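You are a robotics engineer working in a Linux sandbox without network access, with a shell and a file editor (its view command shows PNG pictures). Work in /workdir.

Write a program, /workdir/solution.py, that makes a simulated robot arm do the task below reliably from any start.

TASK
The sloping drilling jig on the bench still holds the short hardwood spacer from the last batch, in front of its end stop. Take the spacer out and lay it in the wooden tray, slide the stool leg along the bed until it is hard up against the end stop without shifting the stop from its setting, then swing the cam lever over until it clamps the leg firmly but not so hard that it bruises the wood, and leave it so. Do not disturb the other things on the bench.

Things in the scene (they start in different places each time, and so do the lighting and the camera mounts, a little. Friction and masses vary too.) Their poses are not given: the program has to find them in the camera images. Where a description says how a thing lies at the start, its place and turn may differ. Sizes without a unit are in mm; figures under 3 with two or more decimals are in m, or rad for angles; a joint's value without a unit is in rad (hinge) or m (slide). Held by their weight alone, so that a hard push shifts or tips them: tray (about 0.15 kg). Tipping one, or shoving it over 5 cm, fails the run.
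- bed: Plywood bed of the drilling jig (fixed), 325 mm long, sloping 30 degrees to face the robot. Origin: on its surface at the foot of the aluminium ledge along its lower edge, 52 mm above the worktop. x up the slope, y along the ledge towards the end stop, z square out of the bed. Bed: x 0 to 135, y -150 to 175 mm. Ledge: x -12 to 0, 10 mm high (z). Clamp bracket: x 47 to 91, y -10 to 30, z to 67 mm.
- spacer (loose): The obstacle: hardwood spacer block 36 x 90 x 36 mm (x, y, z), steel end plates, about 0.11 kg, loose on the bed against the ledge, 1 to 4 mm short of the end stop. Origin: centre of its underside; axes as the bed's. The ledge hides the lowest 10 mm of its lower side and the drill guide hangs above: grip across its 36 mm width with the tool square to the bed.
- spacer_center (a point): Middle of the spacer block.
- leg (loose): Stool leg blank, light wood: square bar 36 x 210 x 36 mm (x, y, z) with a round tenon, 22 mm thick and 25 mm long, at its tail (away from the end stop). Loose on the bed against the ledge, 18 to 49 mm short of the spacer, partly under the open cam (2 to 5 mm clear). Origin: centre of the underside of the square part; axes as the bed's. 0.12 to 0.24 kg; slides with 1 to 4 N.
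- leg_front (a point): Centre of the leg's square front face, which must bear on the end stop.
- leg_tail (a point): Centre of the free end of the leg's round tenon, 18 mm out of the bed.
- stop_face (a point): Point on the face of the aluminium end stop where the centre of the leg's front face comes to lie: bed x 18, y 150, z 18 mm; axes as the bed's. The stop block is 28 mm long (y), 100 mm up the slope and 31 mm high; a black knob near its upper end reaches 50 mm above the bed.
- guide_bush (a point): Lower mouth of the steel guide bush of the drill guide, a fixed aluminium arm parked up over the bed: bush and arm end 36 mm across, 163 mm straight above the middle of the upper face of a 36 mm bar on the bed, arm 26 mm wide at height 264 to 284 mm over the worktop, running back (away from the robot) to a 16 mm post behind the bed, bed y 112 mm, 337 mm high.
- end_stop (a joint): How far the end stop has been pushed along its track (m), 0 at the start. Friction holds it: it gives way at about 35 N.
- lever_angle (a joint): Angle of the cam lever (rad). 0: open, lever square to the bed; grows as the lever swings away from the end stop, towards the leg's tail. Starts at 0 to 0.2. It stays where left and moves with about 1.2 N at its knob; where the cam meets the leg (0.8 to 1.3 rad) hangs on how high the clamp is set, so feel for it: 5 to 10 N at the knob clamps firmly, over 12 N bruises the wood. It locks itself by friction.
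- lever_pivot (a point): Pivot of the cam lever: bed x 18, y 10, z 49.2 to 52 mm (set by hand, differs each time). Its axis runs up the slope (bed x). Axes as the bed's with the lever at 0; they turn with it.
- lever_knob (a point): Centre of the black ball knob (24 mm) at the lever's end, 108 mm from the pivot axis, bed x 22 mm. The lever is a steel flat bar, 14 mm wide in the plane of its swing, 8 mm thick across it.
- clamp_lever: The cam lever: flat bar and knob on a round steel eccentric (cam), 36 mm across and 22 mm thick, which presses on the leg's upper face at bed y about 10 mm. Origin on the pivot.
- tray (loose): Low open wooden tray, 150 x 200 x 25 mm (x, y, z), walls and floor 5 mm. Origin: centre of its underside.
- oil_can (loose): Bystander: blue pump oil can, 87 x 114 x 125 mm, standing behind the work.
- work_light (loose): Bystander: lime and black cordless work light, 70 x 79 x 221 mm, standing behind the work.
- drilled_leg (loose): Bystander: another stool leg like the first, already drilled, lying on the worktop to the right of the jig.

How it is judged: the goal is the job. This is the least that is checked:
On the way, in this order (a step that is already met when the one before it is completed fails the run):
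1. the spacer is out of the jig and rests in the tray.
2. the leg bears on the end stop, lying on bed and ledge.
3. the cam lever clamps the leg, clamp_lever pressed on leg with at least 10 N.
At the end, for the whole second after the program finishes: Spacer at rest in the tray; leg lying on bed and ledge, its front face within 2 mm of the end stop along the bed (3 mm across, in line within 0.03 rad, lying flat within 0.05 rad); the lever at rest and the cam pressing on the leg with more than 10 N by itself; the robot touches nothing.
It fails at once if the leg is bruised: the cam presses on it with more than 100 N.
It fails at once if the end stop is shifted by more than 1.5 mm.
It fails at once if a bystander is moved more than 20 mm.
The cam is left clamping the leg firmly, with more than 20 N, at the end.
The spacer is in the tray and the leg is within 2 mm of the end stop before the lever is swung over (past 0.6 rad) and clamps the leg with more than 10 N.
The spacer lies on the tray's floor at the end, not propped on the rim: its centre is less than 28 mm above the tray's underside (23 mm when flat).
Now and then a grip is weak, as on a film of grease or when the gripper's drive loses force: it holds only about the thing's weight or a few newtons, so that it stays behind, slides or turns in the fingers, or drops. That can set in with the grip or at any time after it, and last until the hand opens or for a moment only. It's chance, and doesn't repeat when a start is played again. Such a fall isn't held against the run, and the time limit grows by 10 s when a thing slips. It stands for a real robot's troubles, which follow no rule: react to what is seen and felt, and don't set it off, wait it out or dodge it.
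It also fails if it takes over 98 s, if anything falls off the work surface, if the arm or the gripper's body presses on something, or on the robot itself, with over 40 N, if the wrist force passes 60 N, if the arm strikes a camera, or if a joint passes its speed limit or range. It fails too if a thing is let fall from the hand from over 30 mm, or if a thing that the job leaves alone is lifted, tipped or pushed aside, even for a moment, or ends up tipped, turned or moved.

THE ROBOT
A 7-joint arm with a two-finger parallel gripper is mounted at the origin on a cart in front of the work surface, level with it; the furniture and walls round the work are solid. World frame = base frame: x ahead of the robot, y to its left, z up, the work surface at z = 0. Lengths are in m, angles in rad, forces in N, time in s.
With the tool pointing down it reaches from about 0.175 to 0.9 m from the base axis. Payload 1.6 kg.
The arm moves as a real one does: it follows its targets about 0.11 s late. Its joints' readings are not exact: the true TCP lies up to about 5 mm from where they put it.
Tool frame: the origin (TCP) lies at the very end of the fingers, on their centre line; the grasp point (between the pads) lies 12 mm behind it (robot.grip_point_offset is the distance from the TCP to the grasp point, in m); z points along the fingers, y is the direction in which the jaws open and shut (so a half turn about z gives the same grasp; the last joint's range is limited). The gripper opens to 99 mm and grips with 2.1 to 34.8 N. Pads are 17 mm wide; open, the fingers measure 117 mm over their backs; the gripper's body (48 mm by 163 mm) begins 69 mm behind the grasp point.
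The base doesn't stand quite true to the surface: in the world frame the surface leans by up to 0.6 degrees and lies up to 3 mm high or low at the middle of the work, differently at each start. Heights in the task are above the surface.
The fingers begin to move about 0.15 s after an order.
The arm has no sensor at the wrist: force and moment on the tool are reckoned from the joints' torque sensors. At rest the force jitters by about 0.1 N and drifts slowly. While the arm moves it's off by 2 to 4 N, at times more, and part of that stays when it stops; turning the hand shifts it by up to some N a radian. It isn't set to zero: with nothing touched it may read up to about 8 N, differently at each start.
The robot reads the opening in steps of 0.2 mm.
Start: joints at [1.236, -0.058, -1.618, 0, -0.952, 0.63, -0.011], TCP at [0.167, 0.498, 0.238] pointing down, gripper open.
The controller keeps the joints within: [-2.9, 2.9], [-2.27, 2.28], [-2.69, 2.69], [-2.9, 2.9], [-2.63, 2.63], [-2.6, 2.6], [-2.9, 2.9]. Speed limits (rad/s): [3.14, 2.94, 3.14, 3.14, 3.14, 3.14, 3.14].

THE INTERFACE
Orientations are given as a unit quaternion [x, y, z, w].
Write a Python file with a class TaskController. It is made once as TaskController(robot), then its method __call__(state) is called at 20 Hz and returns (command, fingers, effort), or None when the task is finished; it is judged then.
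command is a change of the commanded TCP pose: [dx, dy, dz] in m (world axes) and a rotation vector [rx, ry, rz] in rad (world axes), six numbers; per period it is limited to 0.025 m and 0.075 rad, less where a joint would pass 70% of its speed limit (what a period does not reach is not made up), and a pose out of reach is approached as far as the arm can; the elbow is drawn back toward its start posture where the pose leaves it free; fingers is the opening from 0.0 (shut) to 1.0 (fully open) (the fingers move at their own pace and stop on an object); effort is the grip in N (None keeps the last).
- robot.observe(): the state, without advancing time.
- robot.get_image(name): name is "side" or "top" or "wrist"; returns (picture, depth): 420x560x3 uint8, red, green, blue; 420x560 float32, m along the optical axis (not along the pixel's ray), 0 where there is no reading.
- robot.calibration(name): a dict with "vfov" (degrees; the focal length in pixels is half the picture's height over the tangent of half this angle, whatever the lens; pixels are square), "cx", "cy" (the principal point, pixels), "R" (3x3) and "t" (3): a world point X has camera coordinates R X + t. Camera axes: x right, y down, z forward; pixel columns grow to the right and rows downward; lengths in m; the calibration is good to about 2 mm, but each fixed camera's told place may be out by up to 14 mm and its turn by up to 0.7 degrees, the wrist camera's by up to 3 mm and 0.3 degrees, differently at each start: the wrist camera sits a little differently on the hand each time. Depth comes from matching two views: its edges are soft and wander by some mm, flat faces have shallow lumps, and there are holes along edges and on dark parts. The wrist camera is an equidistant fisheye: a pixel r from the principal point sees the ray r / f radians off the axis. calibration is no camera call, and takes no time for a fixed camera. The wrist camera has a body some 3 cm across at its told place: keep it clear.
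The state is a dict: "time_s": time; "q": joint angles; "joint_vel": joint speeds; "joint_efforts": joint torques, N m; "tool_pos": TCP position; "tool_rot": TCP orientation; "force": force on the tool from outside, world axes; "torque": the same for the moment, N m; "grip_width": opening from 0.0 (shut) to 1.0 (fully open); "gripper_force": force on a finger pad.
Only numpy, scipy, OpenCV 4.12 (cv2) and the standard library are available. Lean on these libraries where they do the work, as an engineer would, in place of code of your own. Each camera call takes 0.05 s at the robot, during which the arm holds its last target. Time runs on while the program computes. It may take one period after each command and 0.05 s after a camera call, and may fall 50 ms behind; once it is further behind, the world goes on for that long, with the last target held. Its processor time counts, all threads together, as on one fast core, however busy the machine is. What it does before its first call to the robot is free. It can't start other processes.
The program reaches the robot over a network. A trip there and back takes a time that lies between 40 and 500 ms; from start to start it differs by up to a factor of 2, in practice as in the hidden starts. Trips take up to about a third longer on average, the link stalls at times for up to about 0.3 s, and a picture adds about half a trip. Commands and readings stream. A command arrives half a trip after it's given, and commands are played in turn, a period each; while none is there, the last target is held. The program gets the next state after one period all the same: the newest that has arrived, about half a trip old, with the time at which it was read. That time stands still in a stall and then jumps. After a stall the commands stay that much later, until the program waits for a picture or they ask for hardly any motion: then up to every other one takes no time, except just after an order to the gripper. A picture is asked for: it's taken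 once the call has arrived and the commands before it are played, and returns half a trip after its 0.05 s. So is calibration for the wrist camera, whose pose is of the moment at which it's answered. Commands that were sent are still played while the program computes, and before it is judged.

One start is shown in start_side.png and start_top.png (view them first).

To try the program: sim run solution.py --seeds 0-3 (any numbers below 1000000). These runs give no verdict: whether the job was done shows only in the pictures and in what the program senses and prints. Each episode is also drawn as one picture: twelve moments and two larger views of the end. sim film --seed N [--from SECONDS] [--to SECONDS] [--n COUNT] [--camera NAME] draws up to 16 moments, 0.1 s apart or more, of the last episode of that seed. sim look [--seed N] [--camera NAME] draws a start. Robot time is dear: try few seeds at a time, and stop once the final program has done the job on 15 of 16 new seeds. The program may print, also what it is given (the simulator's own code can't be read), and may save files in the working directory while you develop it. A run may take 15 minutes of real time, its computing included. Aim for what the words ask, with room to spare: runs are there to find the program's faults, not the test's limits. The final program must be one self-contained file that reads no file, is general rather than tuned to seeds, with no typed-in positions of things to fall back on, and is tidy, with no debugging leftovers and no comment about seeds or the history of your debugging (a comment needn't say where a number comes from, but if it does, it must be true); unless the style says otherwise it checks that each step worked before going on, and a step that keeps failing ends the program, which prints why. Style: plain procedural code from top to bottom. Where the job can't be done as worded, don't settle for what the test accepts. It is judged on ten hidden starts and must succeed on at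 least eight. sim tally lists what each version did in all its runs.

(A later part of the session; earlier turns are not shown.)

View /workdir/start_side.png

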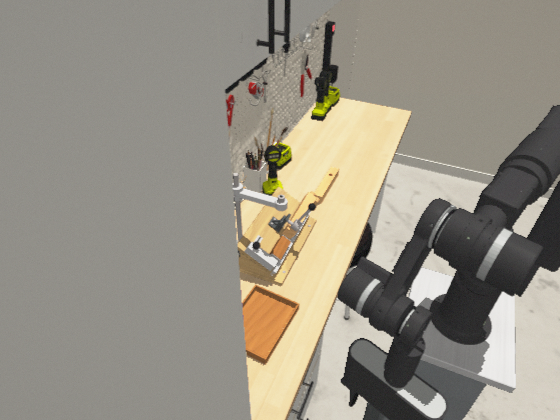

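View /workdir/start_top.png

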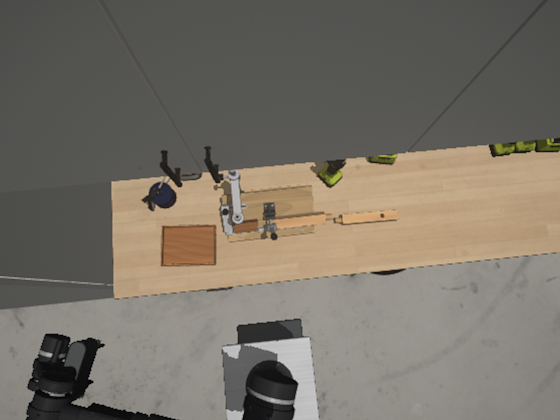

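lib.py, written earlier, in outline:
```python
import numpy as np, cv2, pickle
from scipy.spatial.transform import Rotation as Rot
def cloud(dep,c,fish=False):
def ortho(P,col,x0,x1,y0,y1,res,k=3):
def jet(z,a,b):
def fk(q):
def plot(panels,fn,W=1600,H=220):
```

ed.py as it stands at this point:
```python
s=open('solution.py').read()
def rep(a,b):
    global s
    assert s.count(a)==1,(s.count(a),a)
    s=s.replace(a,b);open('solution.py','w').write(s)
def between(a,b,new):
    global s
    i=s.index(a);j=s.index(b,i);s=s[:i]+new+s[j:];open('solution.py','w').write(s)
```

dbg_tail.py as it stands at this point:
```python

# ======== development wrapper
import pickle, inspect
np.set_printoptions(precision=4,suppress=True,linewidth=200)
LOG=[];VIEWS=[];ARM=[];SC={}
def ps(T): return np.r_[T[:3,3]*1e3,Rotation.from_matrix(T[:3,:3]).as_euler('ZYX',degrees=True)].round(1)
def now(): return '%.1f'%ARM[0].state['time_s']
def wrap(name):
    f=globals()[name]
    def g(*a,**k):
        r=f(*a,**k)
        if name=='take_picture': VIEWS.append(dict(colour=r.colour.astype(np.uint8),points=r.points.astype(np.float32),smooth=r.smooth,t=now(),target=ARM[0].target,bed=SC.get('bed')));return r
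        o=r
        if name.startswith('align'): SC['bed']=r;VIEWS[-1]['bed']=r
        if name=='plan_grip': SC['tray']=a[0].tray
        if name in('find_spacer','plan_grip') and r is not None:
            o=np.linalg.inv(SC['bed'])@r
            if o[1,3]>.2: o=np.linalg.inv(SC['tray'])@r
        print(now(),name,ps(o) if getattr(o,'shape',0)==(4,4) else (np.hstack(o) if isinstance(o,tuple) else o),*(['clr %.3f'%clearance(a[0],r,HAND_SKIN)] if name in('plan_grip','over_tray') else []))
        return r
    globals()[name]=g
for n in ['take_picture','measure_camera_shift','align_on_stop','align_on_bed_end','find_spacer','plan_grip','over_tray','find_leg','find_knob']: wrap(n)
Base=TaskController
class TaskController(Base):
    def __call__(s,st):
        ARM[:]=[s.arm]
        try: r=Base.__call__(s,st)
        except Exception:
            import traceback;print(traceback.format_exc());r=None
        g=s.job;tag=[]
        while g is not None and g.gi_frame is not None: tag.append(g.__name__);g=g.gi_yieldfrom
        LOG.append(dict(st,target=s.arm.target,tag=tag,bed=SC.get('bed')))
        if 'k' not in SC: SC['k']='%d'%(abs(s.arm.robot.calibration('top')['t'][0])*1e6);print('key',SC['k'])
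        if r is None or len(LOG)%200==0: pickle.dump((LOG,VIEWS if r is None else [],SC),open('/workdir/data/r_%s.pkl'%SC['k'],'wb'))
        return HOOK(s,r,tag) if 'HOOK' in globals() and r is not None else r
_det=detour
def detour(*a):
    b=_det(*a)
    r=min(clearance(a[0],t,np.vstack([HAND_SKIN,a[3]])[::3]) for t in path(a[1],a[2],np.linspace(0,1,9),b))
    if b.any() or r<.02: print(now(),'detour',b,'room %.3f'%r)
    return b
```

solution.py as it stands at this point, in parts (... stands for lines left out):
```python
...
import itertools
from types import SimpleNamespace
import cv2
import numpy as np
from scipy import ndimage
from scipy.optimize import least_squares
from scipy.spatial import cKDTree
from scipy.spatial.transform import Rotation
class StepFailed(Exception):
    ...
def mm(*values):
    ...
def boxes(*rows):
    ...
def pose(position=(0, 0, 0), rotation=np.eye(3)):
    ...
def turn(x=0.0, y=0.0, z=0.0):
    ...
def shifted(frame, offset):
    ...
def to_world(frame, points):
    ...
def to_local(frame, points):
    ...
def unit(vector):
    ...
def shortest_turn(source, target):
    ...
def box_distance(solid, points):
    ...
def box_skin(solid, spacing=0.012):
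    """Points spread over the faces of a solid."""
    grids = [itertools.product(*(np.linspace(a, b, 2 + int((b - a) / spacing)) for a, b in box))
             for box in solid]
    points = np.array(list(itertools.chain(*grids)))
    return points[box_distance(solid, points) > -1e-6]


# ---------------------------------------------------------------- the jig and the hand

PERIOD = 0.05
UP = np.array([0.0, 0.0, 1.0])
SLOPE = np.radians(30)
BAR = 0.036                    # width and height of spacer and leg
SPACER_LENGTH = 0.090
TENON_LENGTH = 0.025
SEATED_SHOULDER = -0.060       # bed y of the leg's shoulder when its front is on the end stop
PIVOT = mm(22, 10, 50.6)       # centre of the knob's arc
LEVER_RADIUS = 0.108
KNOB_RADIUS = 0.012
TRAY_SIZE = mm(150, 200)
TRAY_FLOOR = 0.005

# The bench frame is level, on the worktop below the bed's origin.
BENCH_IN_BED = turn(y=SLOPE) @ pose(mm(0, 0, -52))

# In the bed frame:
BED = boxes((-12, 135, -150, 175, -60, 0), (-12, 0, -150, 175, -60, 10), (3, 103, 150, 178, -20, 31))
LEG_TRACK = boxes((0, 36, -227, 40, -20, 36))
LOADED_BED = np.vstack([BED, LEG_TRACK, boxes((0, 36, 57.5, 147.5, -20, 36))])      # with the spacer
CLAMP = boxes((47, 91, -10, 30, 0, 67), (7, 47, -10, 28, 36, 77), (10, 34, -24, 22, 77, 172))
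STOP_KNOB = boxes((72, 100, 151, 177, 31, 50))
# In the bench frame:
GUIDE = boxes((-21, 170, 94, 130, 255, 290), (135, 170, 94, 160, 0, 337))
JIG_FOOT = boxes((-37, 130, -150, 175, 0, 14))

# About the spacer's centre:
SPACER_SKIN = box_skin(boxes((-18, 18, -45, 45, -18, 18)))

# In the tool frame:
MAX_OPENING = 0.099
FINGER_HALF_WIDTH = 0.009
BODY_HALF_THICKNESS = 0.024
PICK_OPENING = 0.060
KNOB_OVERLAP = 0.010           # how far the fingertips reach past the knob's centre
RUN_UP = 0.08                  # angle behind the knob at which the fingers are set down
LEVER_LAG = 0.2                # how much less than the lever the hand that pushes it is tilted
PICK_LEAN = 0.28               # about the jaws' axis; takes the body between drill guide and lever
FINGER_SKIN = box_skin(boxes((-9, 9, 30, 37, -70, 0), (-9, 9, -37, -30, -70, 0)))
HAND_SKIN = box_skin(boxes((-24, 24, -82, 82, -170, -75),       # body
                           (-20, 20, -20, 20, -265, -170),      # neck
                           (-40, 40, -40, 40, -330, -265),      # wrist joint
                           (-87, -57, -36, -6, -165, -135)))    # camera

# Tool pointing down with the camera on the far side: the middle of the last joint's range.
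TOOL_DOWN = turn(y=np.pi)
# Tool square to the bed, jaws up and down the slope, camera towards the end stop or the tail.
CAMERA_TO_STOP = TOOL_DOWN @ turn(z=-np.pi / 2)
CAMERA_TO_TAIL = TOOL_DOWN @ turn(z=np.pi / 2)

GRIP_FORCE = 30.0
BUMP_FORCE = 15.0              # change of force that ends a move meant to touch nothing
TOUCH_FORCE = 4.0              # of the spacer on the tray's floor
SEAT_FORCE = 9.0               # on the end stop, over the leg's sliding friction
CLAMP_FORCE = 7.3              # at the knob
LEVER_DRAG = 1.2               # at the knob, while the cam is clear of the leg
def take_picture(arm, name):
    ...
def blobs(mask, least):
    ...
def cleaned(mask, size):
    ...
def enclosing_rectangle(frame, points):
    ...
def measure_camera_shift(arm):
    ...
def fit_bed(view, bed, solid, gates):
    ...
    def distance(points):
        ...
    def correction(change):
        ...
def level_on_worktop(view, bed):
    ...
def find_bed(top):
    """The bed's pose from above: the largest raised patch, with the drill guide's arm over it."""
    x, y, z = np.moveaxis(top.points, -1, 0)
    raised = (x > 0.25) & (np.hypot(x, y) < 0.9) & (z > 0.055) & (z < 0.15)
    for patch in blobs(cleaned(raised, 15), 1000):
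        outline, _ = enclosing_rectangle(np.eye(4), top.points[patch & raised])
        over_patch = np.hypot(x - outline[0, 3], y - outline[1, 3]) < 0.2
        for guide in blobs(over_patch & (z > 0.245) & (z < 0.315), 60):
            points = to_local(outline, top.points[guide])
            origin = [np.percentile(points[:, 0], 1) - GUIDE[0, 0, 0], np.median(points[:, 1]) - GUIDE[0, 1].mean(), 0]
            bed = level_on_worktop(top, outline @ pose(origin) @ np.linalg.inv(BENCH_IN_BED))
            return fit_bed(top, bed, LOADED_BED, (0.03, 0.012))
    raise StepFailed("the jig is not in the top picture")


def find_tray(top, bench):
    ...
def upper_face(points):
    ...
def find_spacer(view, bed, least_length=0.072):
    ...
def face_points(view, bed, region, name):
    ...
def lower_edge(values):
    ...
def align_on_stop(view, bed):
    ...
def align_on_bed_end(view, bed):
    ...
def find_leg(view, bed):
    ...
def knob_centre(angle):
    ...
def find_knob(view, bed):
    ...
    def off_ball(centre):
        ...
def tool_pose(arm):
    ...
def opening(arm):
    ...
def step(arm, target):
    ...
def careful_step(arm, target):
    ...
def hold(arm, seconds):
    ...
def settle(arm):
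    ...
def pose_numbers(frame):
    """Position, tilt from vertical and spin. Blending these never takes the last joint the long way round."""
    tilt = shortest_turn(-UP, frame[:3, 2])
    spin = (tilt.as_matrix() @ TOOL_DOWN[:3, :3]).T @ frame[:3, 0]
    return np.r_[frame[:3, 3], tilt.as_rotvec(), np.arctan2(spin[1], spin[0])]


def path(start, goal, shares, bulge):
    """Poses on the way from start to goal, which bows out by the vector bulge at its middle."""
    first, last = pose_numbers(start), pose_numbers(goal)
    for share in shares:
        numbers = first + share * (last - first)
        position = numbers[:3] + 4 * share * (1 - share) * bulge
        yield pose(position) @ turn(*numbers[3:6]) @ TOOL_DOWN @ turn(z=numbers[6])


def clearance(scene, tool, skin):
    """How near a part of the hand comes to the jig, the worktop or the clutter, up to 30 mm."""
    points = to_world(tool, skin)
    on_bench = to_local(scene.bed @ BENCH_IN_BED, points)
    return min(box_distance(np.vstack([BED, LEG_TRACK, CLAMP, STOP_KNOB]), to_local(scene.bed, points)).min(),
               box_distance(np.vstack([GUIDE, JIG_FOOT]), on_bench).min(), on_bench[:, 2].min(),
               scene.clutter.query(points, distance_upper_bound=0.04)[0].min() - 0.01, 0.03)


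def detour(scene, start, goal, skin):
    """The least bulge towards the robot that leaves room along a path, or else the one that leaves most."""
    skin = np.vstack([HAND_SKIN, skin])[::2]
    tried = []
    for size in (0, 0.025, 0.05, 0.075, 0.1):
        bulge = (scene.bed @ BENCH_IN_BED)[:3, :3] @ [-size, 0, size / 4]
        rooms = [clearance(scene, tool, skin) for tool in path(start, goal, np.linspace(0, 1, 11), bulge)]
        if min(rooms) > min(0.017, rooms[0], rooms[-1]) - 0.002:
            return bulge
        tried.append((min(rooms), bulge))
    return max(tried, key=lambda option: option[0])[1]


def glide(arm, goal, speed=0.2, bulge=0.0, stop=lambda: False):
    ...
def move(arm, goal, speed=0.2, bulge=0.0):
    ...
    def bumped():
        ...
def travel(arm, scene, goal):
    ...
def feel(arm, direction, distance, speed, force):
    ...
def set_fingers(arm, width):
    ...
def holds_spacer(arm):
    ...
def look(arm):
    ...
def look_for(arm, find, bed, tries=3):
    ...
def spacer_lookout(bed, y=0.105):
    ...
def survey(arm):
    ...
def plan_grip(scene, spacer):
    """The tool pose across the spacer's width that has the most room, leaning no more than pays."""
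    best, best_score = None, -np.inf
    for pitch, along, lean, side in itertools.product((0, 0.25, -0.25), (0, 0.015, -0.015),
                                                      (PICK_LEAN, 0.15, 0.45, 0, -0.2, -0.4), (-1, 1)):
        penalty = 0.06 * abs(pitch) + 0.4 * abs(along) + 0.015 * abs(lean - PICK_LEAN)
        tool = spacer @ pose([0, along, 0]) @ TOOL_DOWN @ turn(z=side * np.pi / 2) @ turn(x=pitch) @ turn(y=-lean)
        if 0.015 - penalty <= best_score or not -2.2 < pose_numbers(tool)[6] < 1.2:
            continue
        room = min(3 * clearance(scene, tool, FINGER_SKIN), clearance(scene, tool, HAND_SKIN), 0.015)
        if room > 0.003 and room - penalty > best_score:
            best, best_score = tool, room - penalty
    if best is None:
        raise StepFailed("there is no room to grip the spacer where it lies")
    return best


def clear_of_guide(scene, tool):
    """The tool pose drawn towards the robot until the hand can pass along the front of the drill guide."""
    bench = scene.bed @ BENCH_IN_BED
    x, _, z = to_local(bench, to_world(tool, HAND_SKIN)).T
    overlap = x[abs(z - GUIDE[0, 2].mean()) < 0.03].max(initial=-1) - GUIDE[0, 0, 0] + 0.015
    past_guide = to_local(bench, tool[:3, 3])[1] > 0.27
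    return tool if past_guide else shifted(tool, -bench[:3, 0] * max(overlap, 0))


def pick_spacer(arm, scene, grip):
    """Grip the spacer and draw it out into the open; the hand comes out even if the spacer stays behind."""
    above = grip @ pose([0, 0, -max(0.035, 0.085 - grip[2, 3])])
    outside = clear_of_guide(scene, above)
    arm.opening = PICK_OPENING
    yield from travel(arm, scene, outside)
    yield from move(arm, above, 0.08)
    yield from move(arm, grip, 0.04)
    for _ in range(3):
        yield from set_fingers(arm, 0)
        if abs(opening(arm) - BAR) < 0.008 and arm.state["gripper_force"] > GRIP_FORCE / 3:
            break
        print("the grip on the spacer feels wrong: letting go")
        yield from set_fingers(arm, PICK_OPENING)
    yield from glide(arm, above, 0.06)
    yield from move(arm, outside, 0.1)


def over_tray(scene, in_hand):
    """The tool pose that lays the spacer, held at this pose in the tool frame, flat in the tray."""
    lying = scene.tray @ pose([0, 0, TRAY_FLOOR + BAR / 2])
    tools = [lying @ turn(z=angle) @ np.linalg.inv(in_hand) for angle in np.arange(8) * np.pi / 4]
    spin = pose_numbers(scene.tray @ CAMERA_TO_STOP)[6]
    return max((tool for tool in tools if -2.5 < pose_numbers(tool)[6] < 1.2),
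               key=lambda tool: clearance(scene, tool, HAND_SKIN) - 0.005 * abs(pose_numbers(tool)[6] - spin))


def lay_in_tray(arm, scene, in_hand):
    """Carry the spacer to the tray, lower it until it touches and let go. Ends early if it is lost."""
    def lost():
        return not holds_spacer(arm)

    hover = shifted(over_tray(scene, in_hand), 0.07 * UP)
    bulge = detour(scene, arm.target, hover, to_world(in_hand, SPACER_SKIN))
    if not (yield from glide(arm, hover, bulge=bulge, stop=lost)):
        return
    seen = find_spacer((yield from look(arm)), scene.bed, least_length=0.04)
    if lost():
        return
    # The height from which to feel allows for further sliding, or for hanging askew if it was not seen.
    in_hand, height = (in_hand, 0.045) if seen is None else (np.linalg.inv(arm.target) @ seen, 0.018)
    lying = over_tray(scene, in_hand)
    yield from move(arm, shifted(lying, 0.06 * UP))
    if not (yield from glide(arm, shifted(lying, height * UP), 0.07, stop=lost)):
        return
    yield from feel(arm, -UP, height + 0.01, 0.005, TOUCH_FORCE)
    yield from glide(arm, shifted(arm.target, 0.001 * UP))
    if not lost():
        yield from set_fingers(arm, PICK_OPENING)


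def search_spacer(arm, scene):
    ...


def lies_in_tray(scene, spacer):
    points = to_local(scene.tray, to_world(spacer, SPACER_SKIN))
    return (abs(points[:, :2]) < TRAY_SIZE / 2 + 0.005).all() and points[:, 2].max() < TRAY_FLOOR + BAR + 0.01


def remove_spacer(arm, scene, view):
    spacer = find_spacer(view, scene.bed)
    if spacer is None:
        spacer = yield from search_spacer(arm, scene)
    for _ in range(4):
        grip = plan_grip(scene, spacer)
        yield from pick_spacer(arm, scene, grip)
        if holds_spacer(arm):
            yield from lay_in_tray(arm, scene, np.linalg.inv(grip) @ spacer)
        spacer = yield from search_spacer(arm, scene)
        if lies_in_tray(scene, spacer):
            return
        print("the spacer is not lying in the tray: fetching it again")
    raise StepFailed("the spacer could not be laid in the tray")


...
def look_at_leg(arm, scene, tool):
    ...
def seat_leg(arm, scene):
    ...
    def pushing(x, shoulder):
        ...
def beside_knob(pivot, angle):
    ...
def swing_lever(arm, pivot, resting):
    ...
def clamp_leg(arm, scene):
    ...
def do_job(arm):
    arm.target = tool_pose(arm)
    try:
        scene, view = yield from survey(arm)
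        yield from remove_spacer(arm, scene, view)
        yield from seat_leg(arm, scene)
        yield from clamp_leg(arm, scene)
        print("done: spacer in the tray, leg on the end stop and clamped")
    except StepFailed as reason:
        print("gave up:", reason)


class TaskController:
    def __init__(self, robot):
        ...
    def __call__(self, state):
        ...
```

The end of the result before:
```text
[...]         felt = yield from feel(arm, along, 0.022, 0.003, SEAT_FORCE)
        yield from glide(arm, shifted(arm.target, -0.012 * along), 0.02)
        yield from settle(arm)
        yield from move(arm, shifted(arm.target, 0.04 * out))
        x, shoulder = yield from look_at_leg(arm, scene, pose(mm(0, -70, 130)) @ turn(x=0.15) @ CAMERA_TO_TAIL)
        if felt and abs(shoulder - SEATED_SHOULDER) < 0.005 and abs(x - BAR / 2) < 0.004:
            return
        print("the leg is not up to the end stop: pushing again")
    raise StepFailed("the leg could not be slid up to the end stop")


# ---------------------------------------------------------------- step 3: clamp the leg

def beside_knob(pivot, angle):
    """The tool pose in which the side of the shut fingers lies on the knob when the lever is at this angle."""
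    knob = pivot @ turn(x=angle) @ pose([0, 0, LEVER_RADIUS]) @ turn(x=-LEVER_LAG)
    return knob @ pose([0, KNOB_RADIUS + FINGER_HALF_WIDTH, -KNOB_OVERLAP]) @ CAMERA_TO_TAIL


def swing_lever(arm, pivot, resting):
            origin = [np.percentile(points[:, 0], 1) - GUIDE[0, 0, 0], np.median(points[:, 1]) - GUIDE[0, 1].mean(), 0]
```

```bash
cd /workdir; cat > t8.py <<'E'
from lib import *
import solution as S,glob
for f in sorted(glob.glob('data/r_*.pkl')):
    LOG,V,SC=pickle.load(open(f,'rb'))
    L=[l for l in LOG if 'lay_in_tray' in l['tag']]
    if not L: continue
    b=L[0]['bed']@S.BENCH_IN_BED;l=L[-1]
    print(f,'tray',(S.to_local(b,SC['tray'][:3,3])*1e3).round(),'J5,J6',(S.to_local(b,fk(l['q'])[3][[4,5]])*1e3).round().ravel(),l['q'].round(2))
# wrist link shape in the frame of joint 6 (side + top depth of the first probe)
LOG,PICS=pickle.load(open('data/p1_63904.pkl','rb'));Xs=[]
for n in ('face','edge','v1','v2','v3'):
  for c in ('side','top'):
    im,dep,cal,s=PICS[n,c];X=cloud(dep,cal)[dep>0];p,R,_,ps=fk(s['q'])
    R5=R@Rot.from_rotvec([0,0,-s['q'][6]]).as_matrix()@Rot.from_rotvec([0,-s['q'][5],0]).as_matrix()
    X=(X-ps[5])@R5;Xs.append(X[(abs(X[:,:2]).max(1)<.14)&(X[:,2]>-.2)&(X[:,2]<.08)])
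X=np.vstack(Xs)
a=ortho(X[:,[2,1,0]]*[-1,-1,-1],jet(X[:,0:1],-.05,.05),-.08,.2,-.14,.14,.0005,2);b=ortho(X[:,[2,0,1]]*[-1,-1,1],jet(X[:,1:2],-.1,.1),-.08,.2,-.14,.14,.0005,2)
for i in(a,b): i[::40]=90;i[:,::40]=90
cv2.imwrite('c.png',np.hstack([a,b]))
E
python3 t8.py
```

View /workdir/pics/film_42_14.png

View /workdir/c.png

```text
data/r_106092.pkl tray [-99. 348.   0.] J5,J6 [-118.  212.  431.  -89.  263.  312.] [ 0.52  0.12 -1.91  0.28 -0.71  0.28 -1.19]
data/r_21291.pkl tray [-62. 339.  -0.] J5,J6 [-99. 201. 428. -60. 251. 312.] [ 0.55  0.26 -1.75  0.29 -0.68  0.32 -1.18]
data/r_24706.pkl tray [-110.  383.    0.] J5,J6 [-123.  250.  429.  -87.  302.  313.] [ 0.44  0.29 -1.71  0.3  -0.71  0.38 -1.43]
data/r_42516.pkl tray [-86. 371.   0.] J5,J6 [-99. 236. 430. -66. 287. 312.] [ 0.45  0.25 -1.76  0.31 -0.7   0.34 -1.35]
data/r_43497.pkl tray [-18. 427.   0.] J5,J6 [-62. 287. 427. -22. 335. 310.] [ 0.53  0.27 -1.75  0.29 -0.67  0.32 -1.11]
data/r_46587.pkl tray [-115.  312.    0.] J5,J6 [-162.  178.  427. -123.  227.  311.] [ 0.4   0.21 -1.81  0.27 -0.68  0.3  -1.09]
data/r_47388.pkl tray [-105.  382.   -0.] J5,J6 [-172.  253.  427. -127.  295.  310.] [ 0.55  0.19 -1.83  0.28 -0.68  0.29 -1.06]
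data/r_54069.pkl tray [ 11. 314.   0.] J5,J6 [-47. 188. 481.   6. 227. 366.] [ 0.42  0.18 -1.72  0.29 -0.77  0.39 -1.4 ]
data/r_63890.pkl tray [-131.  422.   -0.] J5,J6 [-175.  384.  443. -134.  417.  322.] [ 0.61  0.2  -1.79  0.01 -0.76  0.4  -1.12]
data/r_63904.pkl tray [-17. 358.  -0.] J5,J6 [-54. 227. 431. -17. 272. 312.] [ 0.52  0.18 -1.84  0.3  -0.71  0.3  -1.24]
data/r_72280.pkl tray [-28. 318.  -0.] J5,J6 [-88. 193. 428. -41. 233. 311.] [ 0.5   0.29 -1.74  0.29 -0.68  0.33 -1.24]
data/r_83420.pkl tray [-92. 412.  -0.] J5,J6 [-128.  275.  427.  -85.  325.  312.] [ 0.43  0.37 -1.61  0.3  -0.67  0.38 -1.28]
data/r_85798.pkl tray [-19. 402.   0.] J5,J6 [-92. 289. 427. -41. 325. 311.] [ 0.44  0.28 -1.73  0.28 -0.68  0.33 -1.16]
data/r_86381.pkl tray [-70. 346.  -0.] J5,J6 [-109.  217.  430.  -70.  258.  311.] [ 0.28  0.14 -1.89  0.31 -0.73  0.31 -1.39]
```

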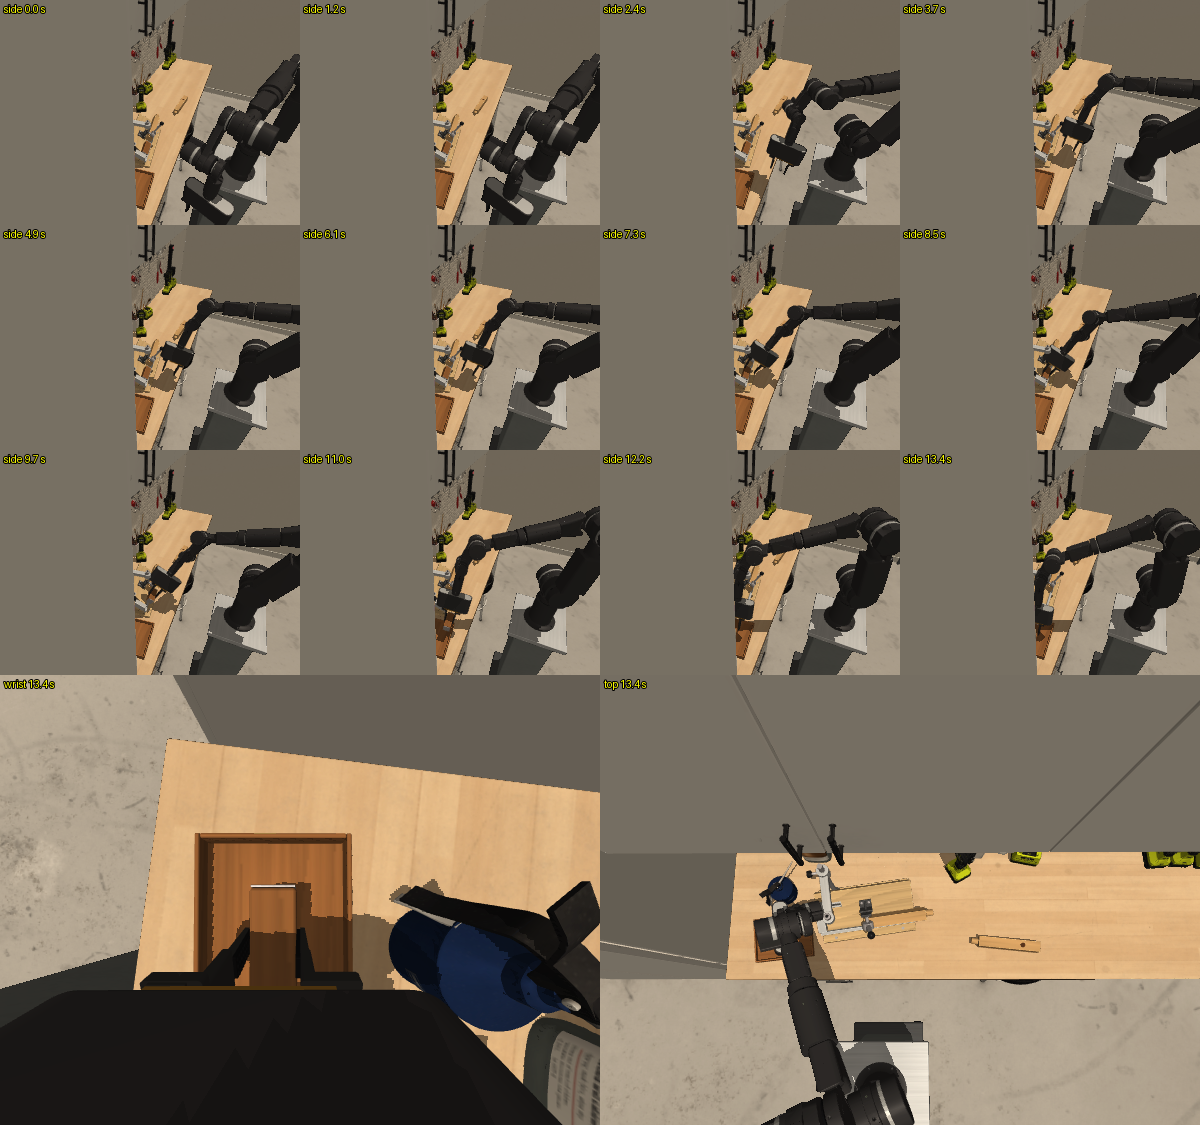

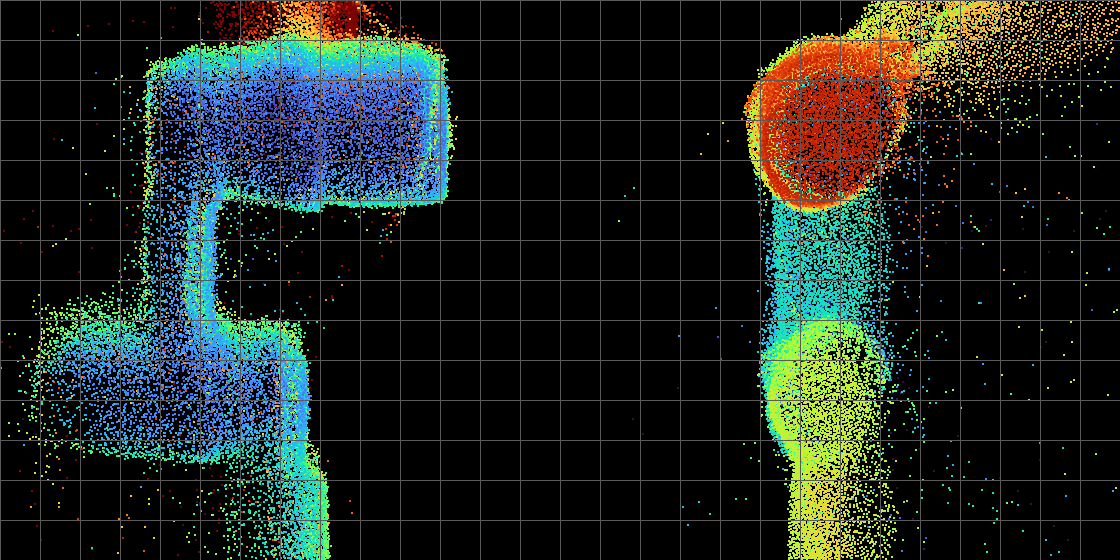

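```bash
cd /workdir; python3 - <<'E'
from ed import *
rep("""                           (-40, 40, -40, 40, -330, -265),      # wrist joint
""","")
rep("""(-87, -57, -36, -6, -165, -135)))    # camera
""","""(-87, -57, -36, -6, -165, -135)))    # camera
WRIST_JOINT = mm(0, 0, -298)
# About the wrist joint, y along its axis; the motor sticks out to the arm's right:
WRIST_SKIN = box_skin(boxes((-40, 40, -130, 30, -40, 40)), 0.02)
""")
rep('''def clearance(scene, tool, skin):
    """How near a part of the hand comes to the jig, the worktop or the clutter, up to 30 mm."""
    points = to_world(tool, skin)
''','''def hand_points(tool):
    """World points on the hand, less its fingers, and on the wrist joint."""
    joint = to_world(tool, WRIST_JOINT)
    forearm = np.r_[unit(joint[:2]), -0.35]     # roughly: away from the base and a little downward
    axis = unit(np.cross(forearm, tool[:3, 2]))
    wrist = pose(joint, np.c_[np.cross(axis, tool[:3, 2]), axis, tool[:3, 2]])
    return np.vstack([to_world(tool, HAND_SKIN), to_world(wrist, WRIST_SKIN)])


def clearance(scene, points):
    """How near world points come to the jig, the worktop or the clutter, up to 30 mm."""
''')
rep("""    skin = np.vstack([HAND_SKIN, skin])[::2]
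""","")
rep("""        rooms = [clearance(scene, tool, skin) for tool in path(start, goal, np.linspace(0, 1, 11), bulge)]
""","""        rooms = [clearance(scene, np.vstack([hand_points(tool), to_world(tool, skin)])[::2])
                 for tool in path(start, goal, np.linspace(0, 1, 15), bulge)]
""")
rep("3 * clearance(scene, tool, FINGER_SKIN), clearance(scene, tool, HAND_SKIN)","3 * clearance(scene, to_world(tool, FINGER_SKIN)), clearance(scene, hand_points(tool))")
between("    x, _, z = to_local(bench, to_world(tool, HAND_SKIN)).T","def pick_spacer","""    x, y, z = to_local(bench, hand_points(tool)).T
    abreast = (abs(z - GUIDE[0, 2].mean()) < 0.03) & (y < GUIDE[0, 1, 1] + 0.02)
    return shifted(tool, -bench[:3, 0] * (x[abreast] - GUIDE[0, 0, 0] + 0.015).max(initial=0))


""")
between("def over_tray","    if not (yield from glide(arm, hover",'''def over_tray(scene, in_hand, spin):
    """The tool pose that lays the spacer, held at in_hand in the tool frame, flat in the tray.

    Room for the hand counts most, then staying near the tray's middle and near the given spin.
    """
    options = []
    for angle, (x, y) in itertools.product(np.arange(8) * np.pi / 4, mm((0, 0), (-8, 20), (-8, -20))):
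        tool = scene.tray @ pose([x, y, TRAY_FLOOR + BAR / 2]) @ turn(z=angle) @ np.linalg.inv(in_hand)
        if SPIN_RANGE[0] < spin_of(tool) < SPIN_RANGE[1]:
            room = clearance(scene, np.vstack([hand_points(shifted(tool, h * UP))[::2] for h in (0, HOVER)]))
            options.append((room - 0.003 * abs(spin_of(tool) - spin) - 0.1 * np.hypot(x, y), tool))
    return max(options, key=lambda option: option[0])[1]


def lay_in_tray(arm, scene, in_hand):
    """Carry the spacer to the tray, lower it until it touches and let go. Ends early if it is lost."""
    def lost():
        return not holds_spacer(arm)

    # At a spin near zero the hand leans towards the robot, which keeps the wrist away from the drill guide.
    hover = shifted(over_tray(scene, in_hand, -0.6), HOVER * UP)
    bulge = detour(scene, arm.target, hover, to_world(in_hand, SPACER_SKIN))
''')
rep("""    lying = over_tray(scene, in_hand)
    yield from move(arm, shifted(lying, 0.06 * UP))""","""    lying = over_tray(scene, in_hand, spin_of(arm.target))
    yield from move(arm, shifted(lying, HOVER * UP))""")
rep("not -2.2 < pose_numbers(tool)[6] < 1.2","not SPIN_RANGE[0] < spin_of(tool) < SPIN_RANGE[1]")
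rep("def path(start",'''def spin_of(tool):
    return pose_numbers(tool)[6]


def path(start''')
rep("TOOL_DOWN = turn(y=np.pi)\n","TOOL_DOWN = turn(y=np.pi)\nSPIN_RANGE = (-2.2, 1.2)       # turns from there about the tool's axis that are in reach between jig and tray\n")
rep("TRAY_FLOOR = 0.005\n","TRAY_FLOOR = 0.005\nHOVER = 0.07                   # height over the tray's floor at which the spacer arrives\n")
rep("""            points = to_local(outline, top.points[guide])
            origin = [np.percentile(points[:, 0], 1) - GUIDE[0, 0, 0], np.median(points[:, 1]) - GUIDE[0, 1].mean(), 0]
""","""            guide_x, guide_y, _ = to_local(outline, top.points[guide]).T
            origin = [np.percentile(guide_x, 1) - GUIDE[0, 0, 0], np.median(guide_y) - GUIDE[0, 1].mean(), 0]
""")
E
sed -i "s/clearance(a\[0\],r,HAND_SKIN)/clearance(a[0],hand_points(r))/; s/clearance(a\[0\],t,np.vstack(\[HAND_SKIN,a\[3\]\])\[::3\])/clearance(a[0],hand_points(t)[::3])/; s/if b.any() or r<.02/if b.any() or r<.014/" dbg_tail.py
cat > off.py <<'E'
# offline dry run: real motion code, ideal perception, fitted kinematics; reports true link clearances
from lib import *
import solution as S,glob,sys,io,contextlib
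from types import SimpleNamespace as NS
from multiprocessing import Pool
Q0=np.array([1.236,-0.058,-1.618,0,-0.952,0.63,-0.011]);LIM=np.array([2.9,2.27,2.69,2.9,2.63,2.6,2.9])
def cyl(y0,y1,r,z): return np.array([(r*np.cos(a),y,z+r*np.sin(a)) for y in np.linspace(y0,y1,10) for a in np.arange(16)*np.pi/8])
W=np.vstack([cyl(-.12,.015,.035,0),cyl(-.068,.085,.042,-.132)])
def links(q):
    p,R,_,ps=fk(q);R5=R@Rot.from_rotvec([0,0,-q[6]]).as_matrix()@Rot.from_rotvec([0,-q[5],0]).as_matrix()
    return W@R5.T+ps[5],S.HAND_SKIN[::2]@R.T+p,R5[:,1],S.pose(p,R)
ROOM=S.boxes((385,900,528,900,0,1500),(545,900,-900,900,660,1500))
def clr(X,bed):
    b=S.to_local(bed@S.BENCH_IN_BED,X)
    return [S.box_distance(S.GUIDE,b).min(),S.box_distance(np.vstack([S.BED,S.STOP_KNOB,S.CLAMP]),S.to_local(bed,X)).min(),S.box_distance(ROOM,X).min(),b[:,2].min()]
def run(i):
    rng=np.random.default_rng(i);u=lambda a,b:a+(b-a)*rng.beta(.6,.6)
    while 1:
        bed=S.pose([u(.478,.615),u(-.11,.09),.052],Rot.from_euler('ZY',[u(-.18,.18),-np.pi/6]).as_matrix());tray=S.pose([u(.44,.56),u(.24,.425),0])@S.turn(z=u(-.25,.25))
        tb=S.to_local(bed@S.BENCH_IN_BED,tray[:3,3])
        if tb[1]>.29: break
    wall=np.array([(x,.53,z) for x in np.arange(.39,.8,.01) for z in np.arange(.06,.5,.01)])
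    sc=NS(bed=bed,tray=tray,clutter=S.cKDTree(wall));q=Q0.copy();p,R,_,_=fk(q)
    arm=NS(target=S.pose(p,R),opening=.06,stale=0);sp=bed@S.pose([.018,.103,.018]);bul=[]
    def look(a): yield from S.hold(a,.05)
    def lf(a,f,b): yield from S.hold(a,.05);return ((.1,S.knob_centre(.1)) if not hasattr(arm,'sw') else (1.35,S.knob_centre(1.35))) if f is S.find_knob else b,None
    def feel(a,d,dist,*_): yield from S.glide(a,S.shifted(a.target,d*(dist-.01)));return True
    def sf(a,w): a.opening=w;yield from S.hold(a,.05)
    def sw(a,pv,r):
        for t in np.arange(r,1.4,.04): yield from S.step(a,S.beside_knob(pv,t))
        a.sw=1;return 8
    legs=iter([(.018,-.2),(.018,-.06)]);S.look,S.look_for,S.feel,S.set_fingers,S.swing_lever=look,lf,feel,sf,sw;S.find_leg=lambda *a:next(legs)
    ih=np.linalg.inv(S.plan_grip(sc,sp))@sp;seq=iter([lambda:sp,lambda:(bul.append(round(S.spin_of(arm.target),1)),arm.target@ih)[1],lambda:tray@S.pose([0,0,.023])]);S.find_spacer=lambda *a,**k:next(seq)()
    S.detour=lambda *a:(lambda b:(bul.append(round(np.hypot(*b[:2])*1e3)),b)[1])(DET(*a))
    def job():
        yield from S.move(arm,S.spacer_lookout(bed));yield from S.remove_spacer(arm,sc,None);yield from S.seat_leg(arm,sc);yield from S.clamp_leg(arm,sc)
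    t=0;st=lambda:dict(time_s=t,tool_pos=arm.target[:3,3],force=np.zeros(3),grip_width=max(arm.opening,.036)/.099,gripper_force=30);arm.state=st();C=[];qs=[]
    with contextlib.redirect_stdout(io.StringIO()):
      for _ in job():
        t+=.05;arm.state=st()
        for k in range(2):
            pp,RR,J,_=fk(q);e=np.r_[arm.target[:3,3]-pp,Rot.from_matrix(arm.target[:3,:3]@RR.T).as_rotvec()];Ji=np.linalg.pinv(J);q=q+Ji@e+(np.eye(7)-Ji@J)@(Q0-q)*.03
        qs.append(q)
        if len(qs)%2: w,h,_,_=links(q);C.append(clr(w,bed)+clr(h,bed))
    qs=np.array(qs)
    return np.r_[i,tb[:2]*1e3,np.min(C,0)*1e3,(LIM-abs(qs)).min()*100,abs(np.diff(qs,axis=0)).max()*20/3.14*100],bul
DET=S.detour
if __name__=='__main__':
    print('logs: wrist[guide jig room table] hand[...] axis-error deg, light')
    for f in sorted(glob.glob('data/r_*.pkl')):
        LOG,V,SC=pickle.load(open(f,'rb'));C=[];E=[];D=[9]
        if V:
            P=V[0]['points'].reshape(-1,3);X=S.to_local(SC['bed']@S.BENCH_IN_BED,P);T=S.cKDTree(P[(X[:,2]>.025)&(X[:,2]<.24)&((X[:,1]<-.27)|(X[:,1]<-.19)&(X[:,0]>.05))&(P[:,0]>.36)])
        for l in LOG[::4]:
            w,h,ax,tool=links(l['q']);C.append(clr(w,SC['bed'])+clr(h,SC['bed']))
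            if V: D.append(T.query(np.vstack([w,h]),distance_upper_bound=.1)[0].min())
            if 'remove_spacer' in l['tag']: j=S.to_world(tool,S.WRIST_JOINT);E.append(np.degrees(np.arccos(ax@S.unit(np.cross(np.r_[S.unit(j[:2]),-.35],tool[:3,2])))))
        print(f,(np.min(C,0)*1e3).round(),round(max(E)),round(min(D)*1e3))
    R=Pool(4).map(run,range(100));A=np.array([r[0] for r in R])
    print('i trayx trayy | wrist 4 | hand 4 | limit margin, speed%');print('min',A.min(0).round());print('max',A.max(0).round())
    for k in sorted(set(np.argsort(A[:,3])[:5])|set(np.argsort(A[:,9])[:3])|set(range(14))): print(A[k].round(),np.array(R[k][1]))
E
OMP_NUM_THREADS=1 python3 off.py
```

```text
logs: wrist[guide jig room table] hand[...] axis-error deg, light
data/r_106092.pkl [ 30.  80. 102. 216.  10.  11. 115.  90.] 7 82
data/r_21291.pkl [ 11.  80. 102. 224.  11.  10.  68.  88.] 8 9000
data/r_24706.pkl [ 42.  54. 102. 144.   8.  13. 117.  77.] 10 64
data/r_42516.pkl [ 40.  80. 102. 209.  11.  12. 115.  91.] 10 95
data/r_43497.pkl [ 54.  84. 102. 171.   9.  12.  71.  84.] 12 100
data/r_46587.pkl [ 16.  79. 102. 162.   8.  12. 110.  69.] 8 9000
data/r_47388.pkl [ 36.  85. 102. 150.  10.  13.  84.  71.] 11 59
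data/r_54069.pkl [ 14.  88. 102. 235.  11.  12. 129.  93.] 12 9000
data/r_63890.pkl [ 57.  74. 102. 162.   6.  11. 110.  89.] 12 97
data/r_63904.pkl [ 18.  82. 102. 166.   1.  11.  99.  90.] 11 9000
data/r_72280.pkl [ -5.  86. 102. 150.  10.  11.  94.  70.] 13 86
data/r_83420.pkl [ 63.  82.  98. 194.   8.  13. 109.  71.] 11 57
data/r_85798.pkl [ 62.  91. 102. 189.  11.  11. 125.  70.] 12 46
data/r_86381.pkl [ 16.  86. 102. 194.   9.  11. 131.  80.] 12 65
i trayx trayy | wrist 4 | hand 4 | limit margin, speed%
min [   0. -233.  293.   41.   81.   70.  128.   11.   11.   36.   72.   10.   75.]
max [ 99. 141. 526. 105.  95. 103. 138.  11.  11. 137.  89.  43. 163.]
[  0.  35. 355.  62.  87. 102. 130.  11.  11.  55.  72.  34. 130.] [ 0.  50.  -0.7  0.   0. ]
[  1. 112. 384.  63.  88. 103. 137.  11.  11. 103.  89.  11. 158.] [ 0.  75.  -0.6  0.   0. ]
[  2. -31. 329.  56.  83. 103. 133.  11.  11.  57.  86.  28. 119.] [ 0.  25.  -0.7  0.   0. ]
[  3. 108. 396.  63.  93. 103. 136.  11.  11. 136.  88.  17. 149.] [ 0.  75.  -0.7  0.   0. ]
[  4. -81. 308.  92.  86. 103. 134.  11.  11. 132.  88.  24. 139.] [ 0.   0.  -0.2  0.   0. ]
[  5.  35. 418. 105.  94. 103. 131.  11.  11. 132.  72.  30. 130.] [ 0.  50.  -0.2  0.   0. ]
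[  6.  60. 358.  58.  92. 103. 138.  11.  11. 136.  89.  10. 163.] [ 0.  75.  -0.8  0.   0. ]
[   7. -149.  400.  103.   82.  103.  129.   11.   11.  116.   72.   40.  110.] [ 0.   0.  -0.7  0.   0. ]
[  8. -55. 321.  84.  81. 103. 135.  11.  11. 118.  88.  22.  97.] [ 0.  25.  -0.1  0.   0. ]
[  9. -90. 407. 105.  94. 103. 129.  11.  11. 130.  72.  34. 127.] [ 0.   0.  -0.6  0.   0. ]
[  10. -137.  428.  103.   84.  103.  131.   11.   11.   89.   72.   33.  123.] [ 0.   0.  -0.7  0.   0. ]
[ 11.  37. 515. 105.  93. 103. 131.  11.  11.  48.  72.  30. 134.] [ 0.  50.  -0.6  0.   0. ]
[ 12.  15. 357.  78.  93. 103. 131.  11.  11. 132.  75.  29. 139.] [ 0.  50.  -0.5  0.   0. ]
[ 13. -73. 377. 103.  94. 103. 129.  11.  11. 130.  72.  33. 125.] [ 0.  25.  -0.9  0.   0. ]
[  17. -156.  390.  103.   81.  102.  129.   11.   11.   36.   72.   41.   97.] [ 0.   0.  -0.6  0.   0. ]
[ 38.   4. 341.  46.  89. 103. 137.  11.  11. 136.  89.  13. 158.] [ 0.  50.  -0.8  0.   0. ]
[ 45. -69. 463. 103.  84. 102. 132.  11.  11.  38.  80.  29. 123.] [ 0.  25.  -0.6  0.   0. ]
[ 49.  90. 322.  41.  92. 103. 135.  11.  11. 135.  89.  21. 150.] [ 0.  75.  -0.6  0.  25. ]
[ 64.  50. 333.  45.  82. 103. 136.  11.  11.  41.  89.  16. 124.] [ 0.  50.  -0.7  0.   0. ]
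[ 72. -22. 324.  43.  85. 102. 128.  11.  11. 104.  72.  40. 121.] [ 0.  25.  -0.8  0.   0. ]
[ 87.  43. 375.  66.  81. 102. 135.  11.  11.  37.  89.  19. 110.] [ 0.  50.  -0.7  0.   0. ]
[ 95. -37. 306.  44.  81. 103. 134.  11.  11. 127.  88.  24. 104.] [ 0.  25.  -0.6  0.   0. ]
```

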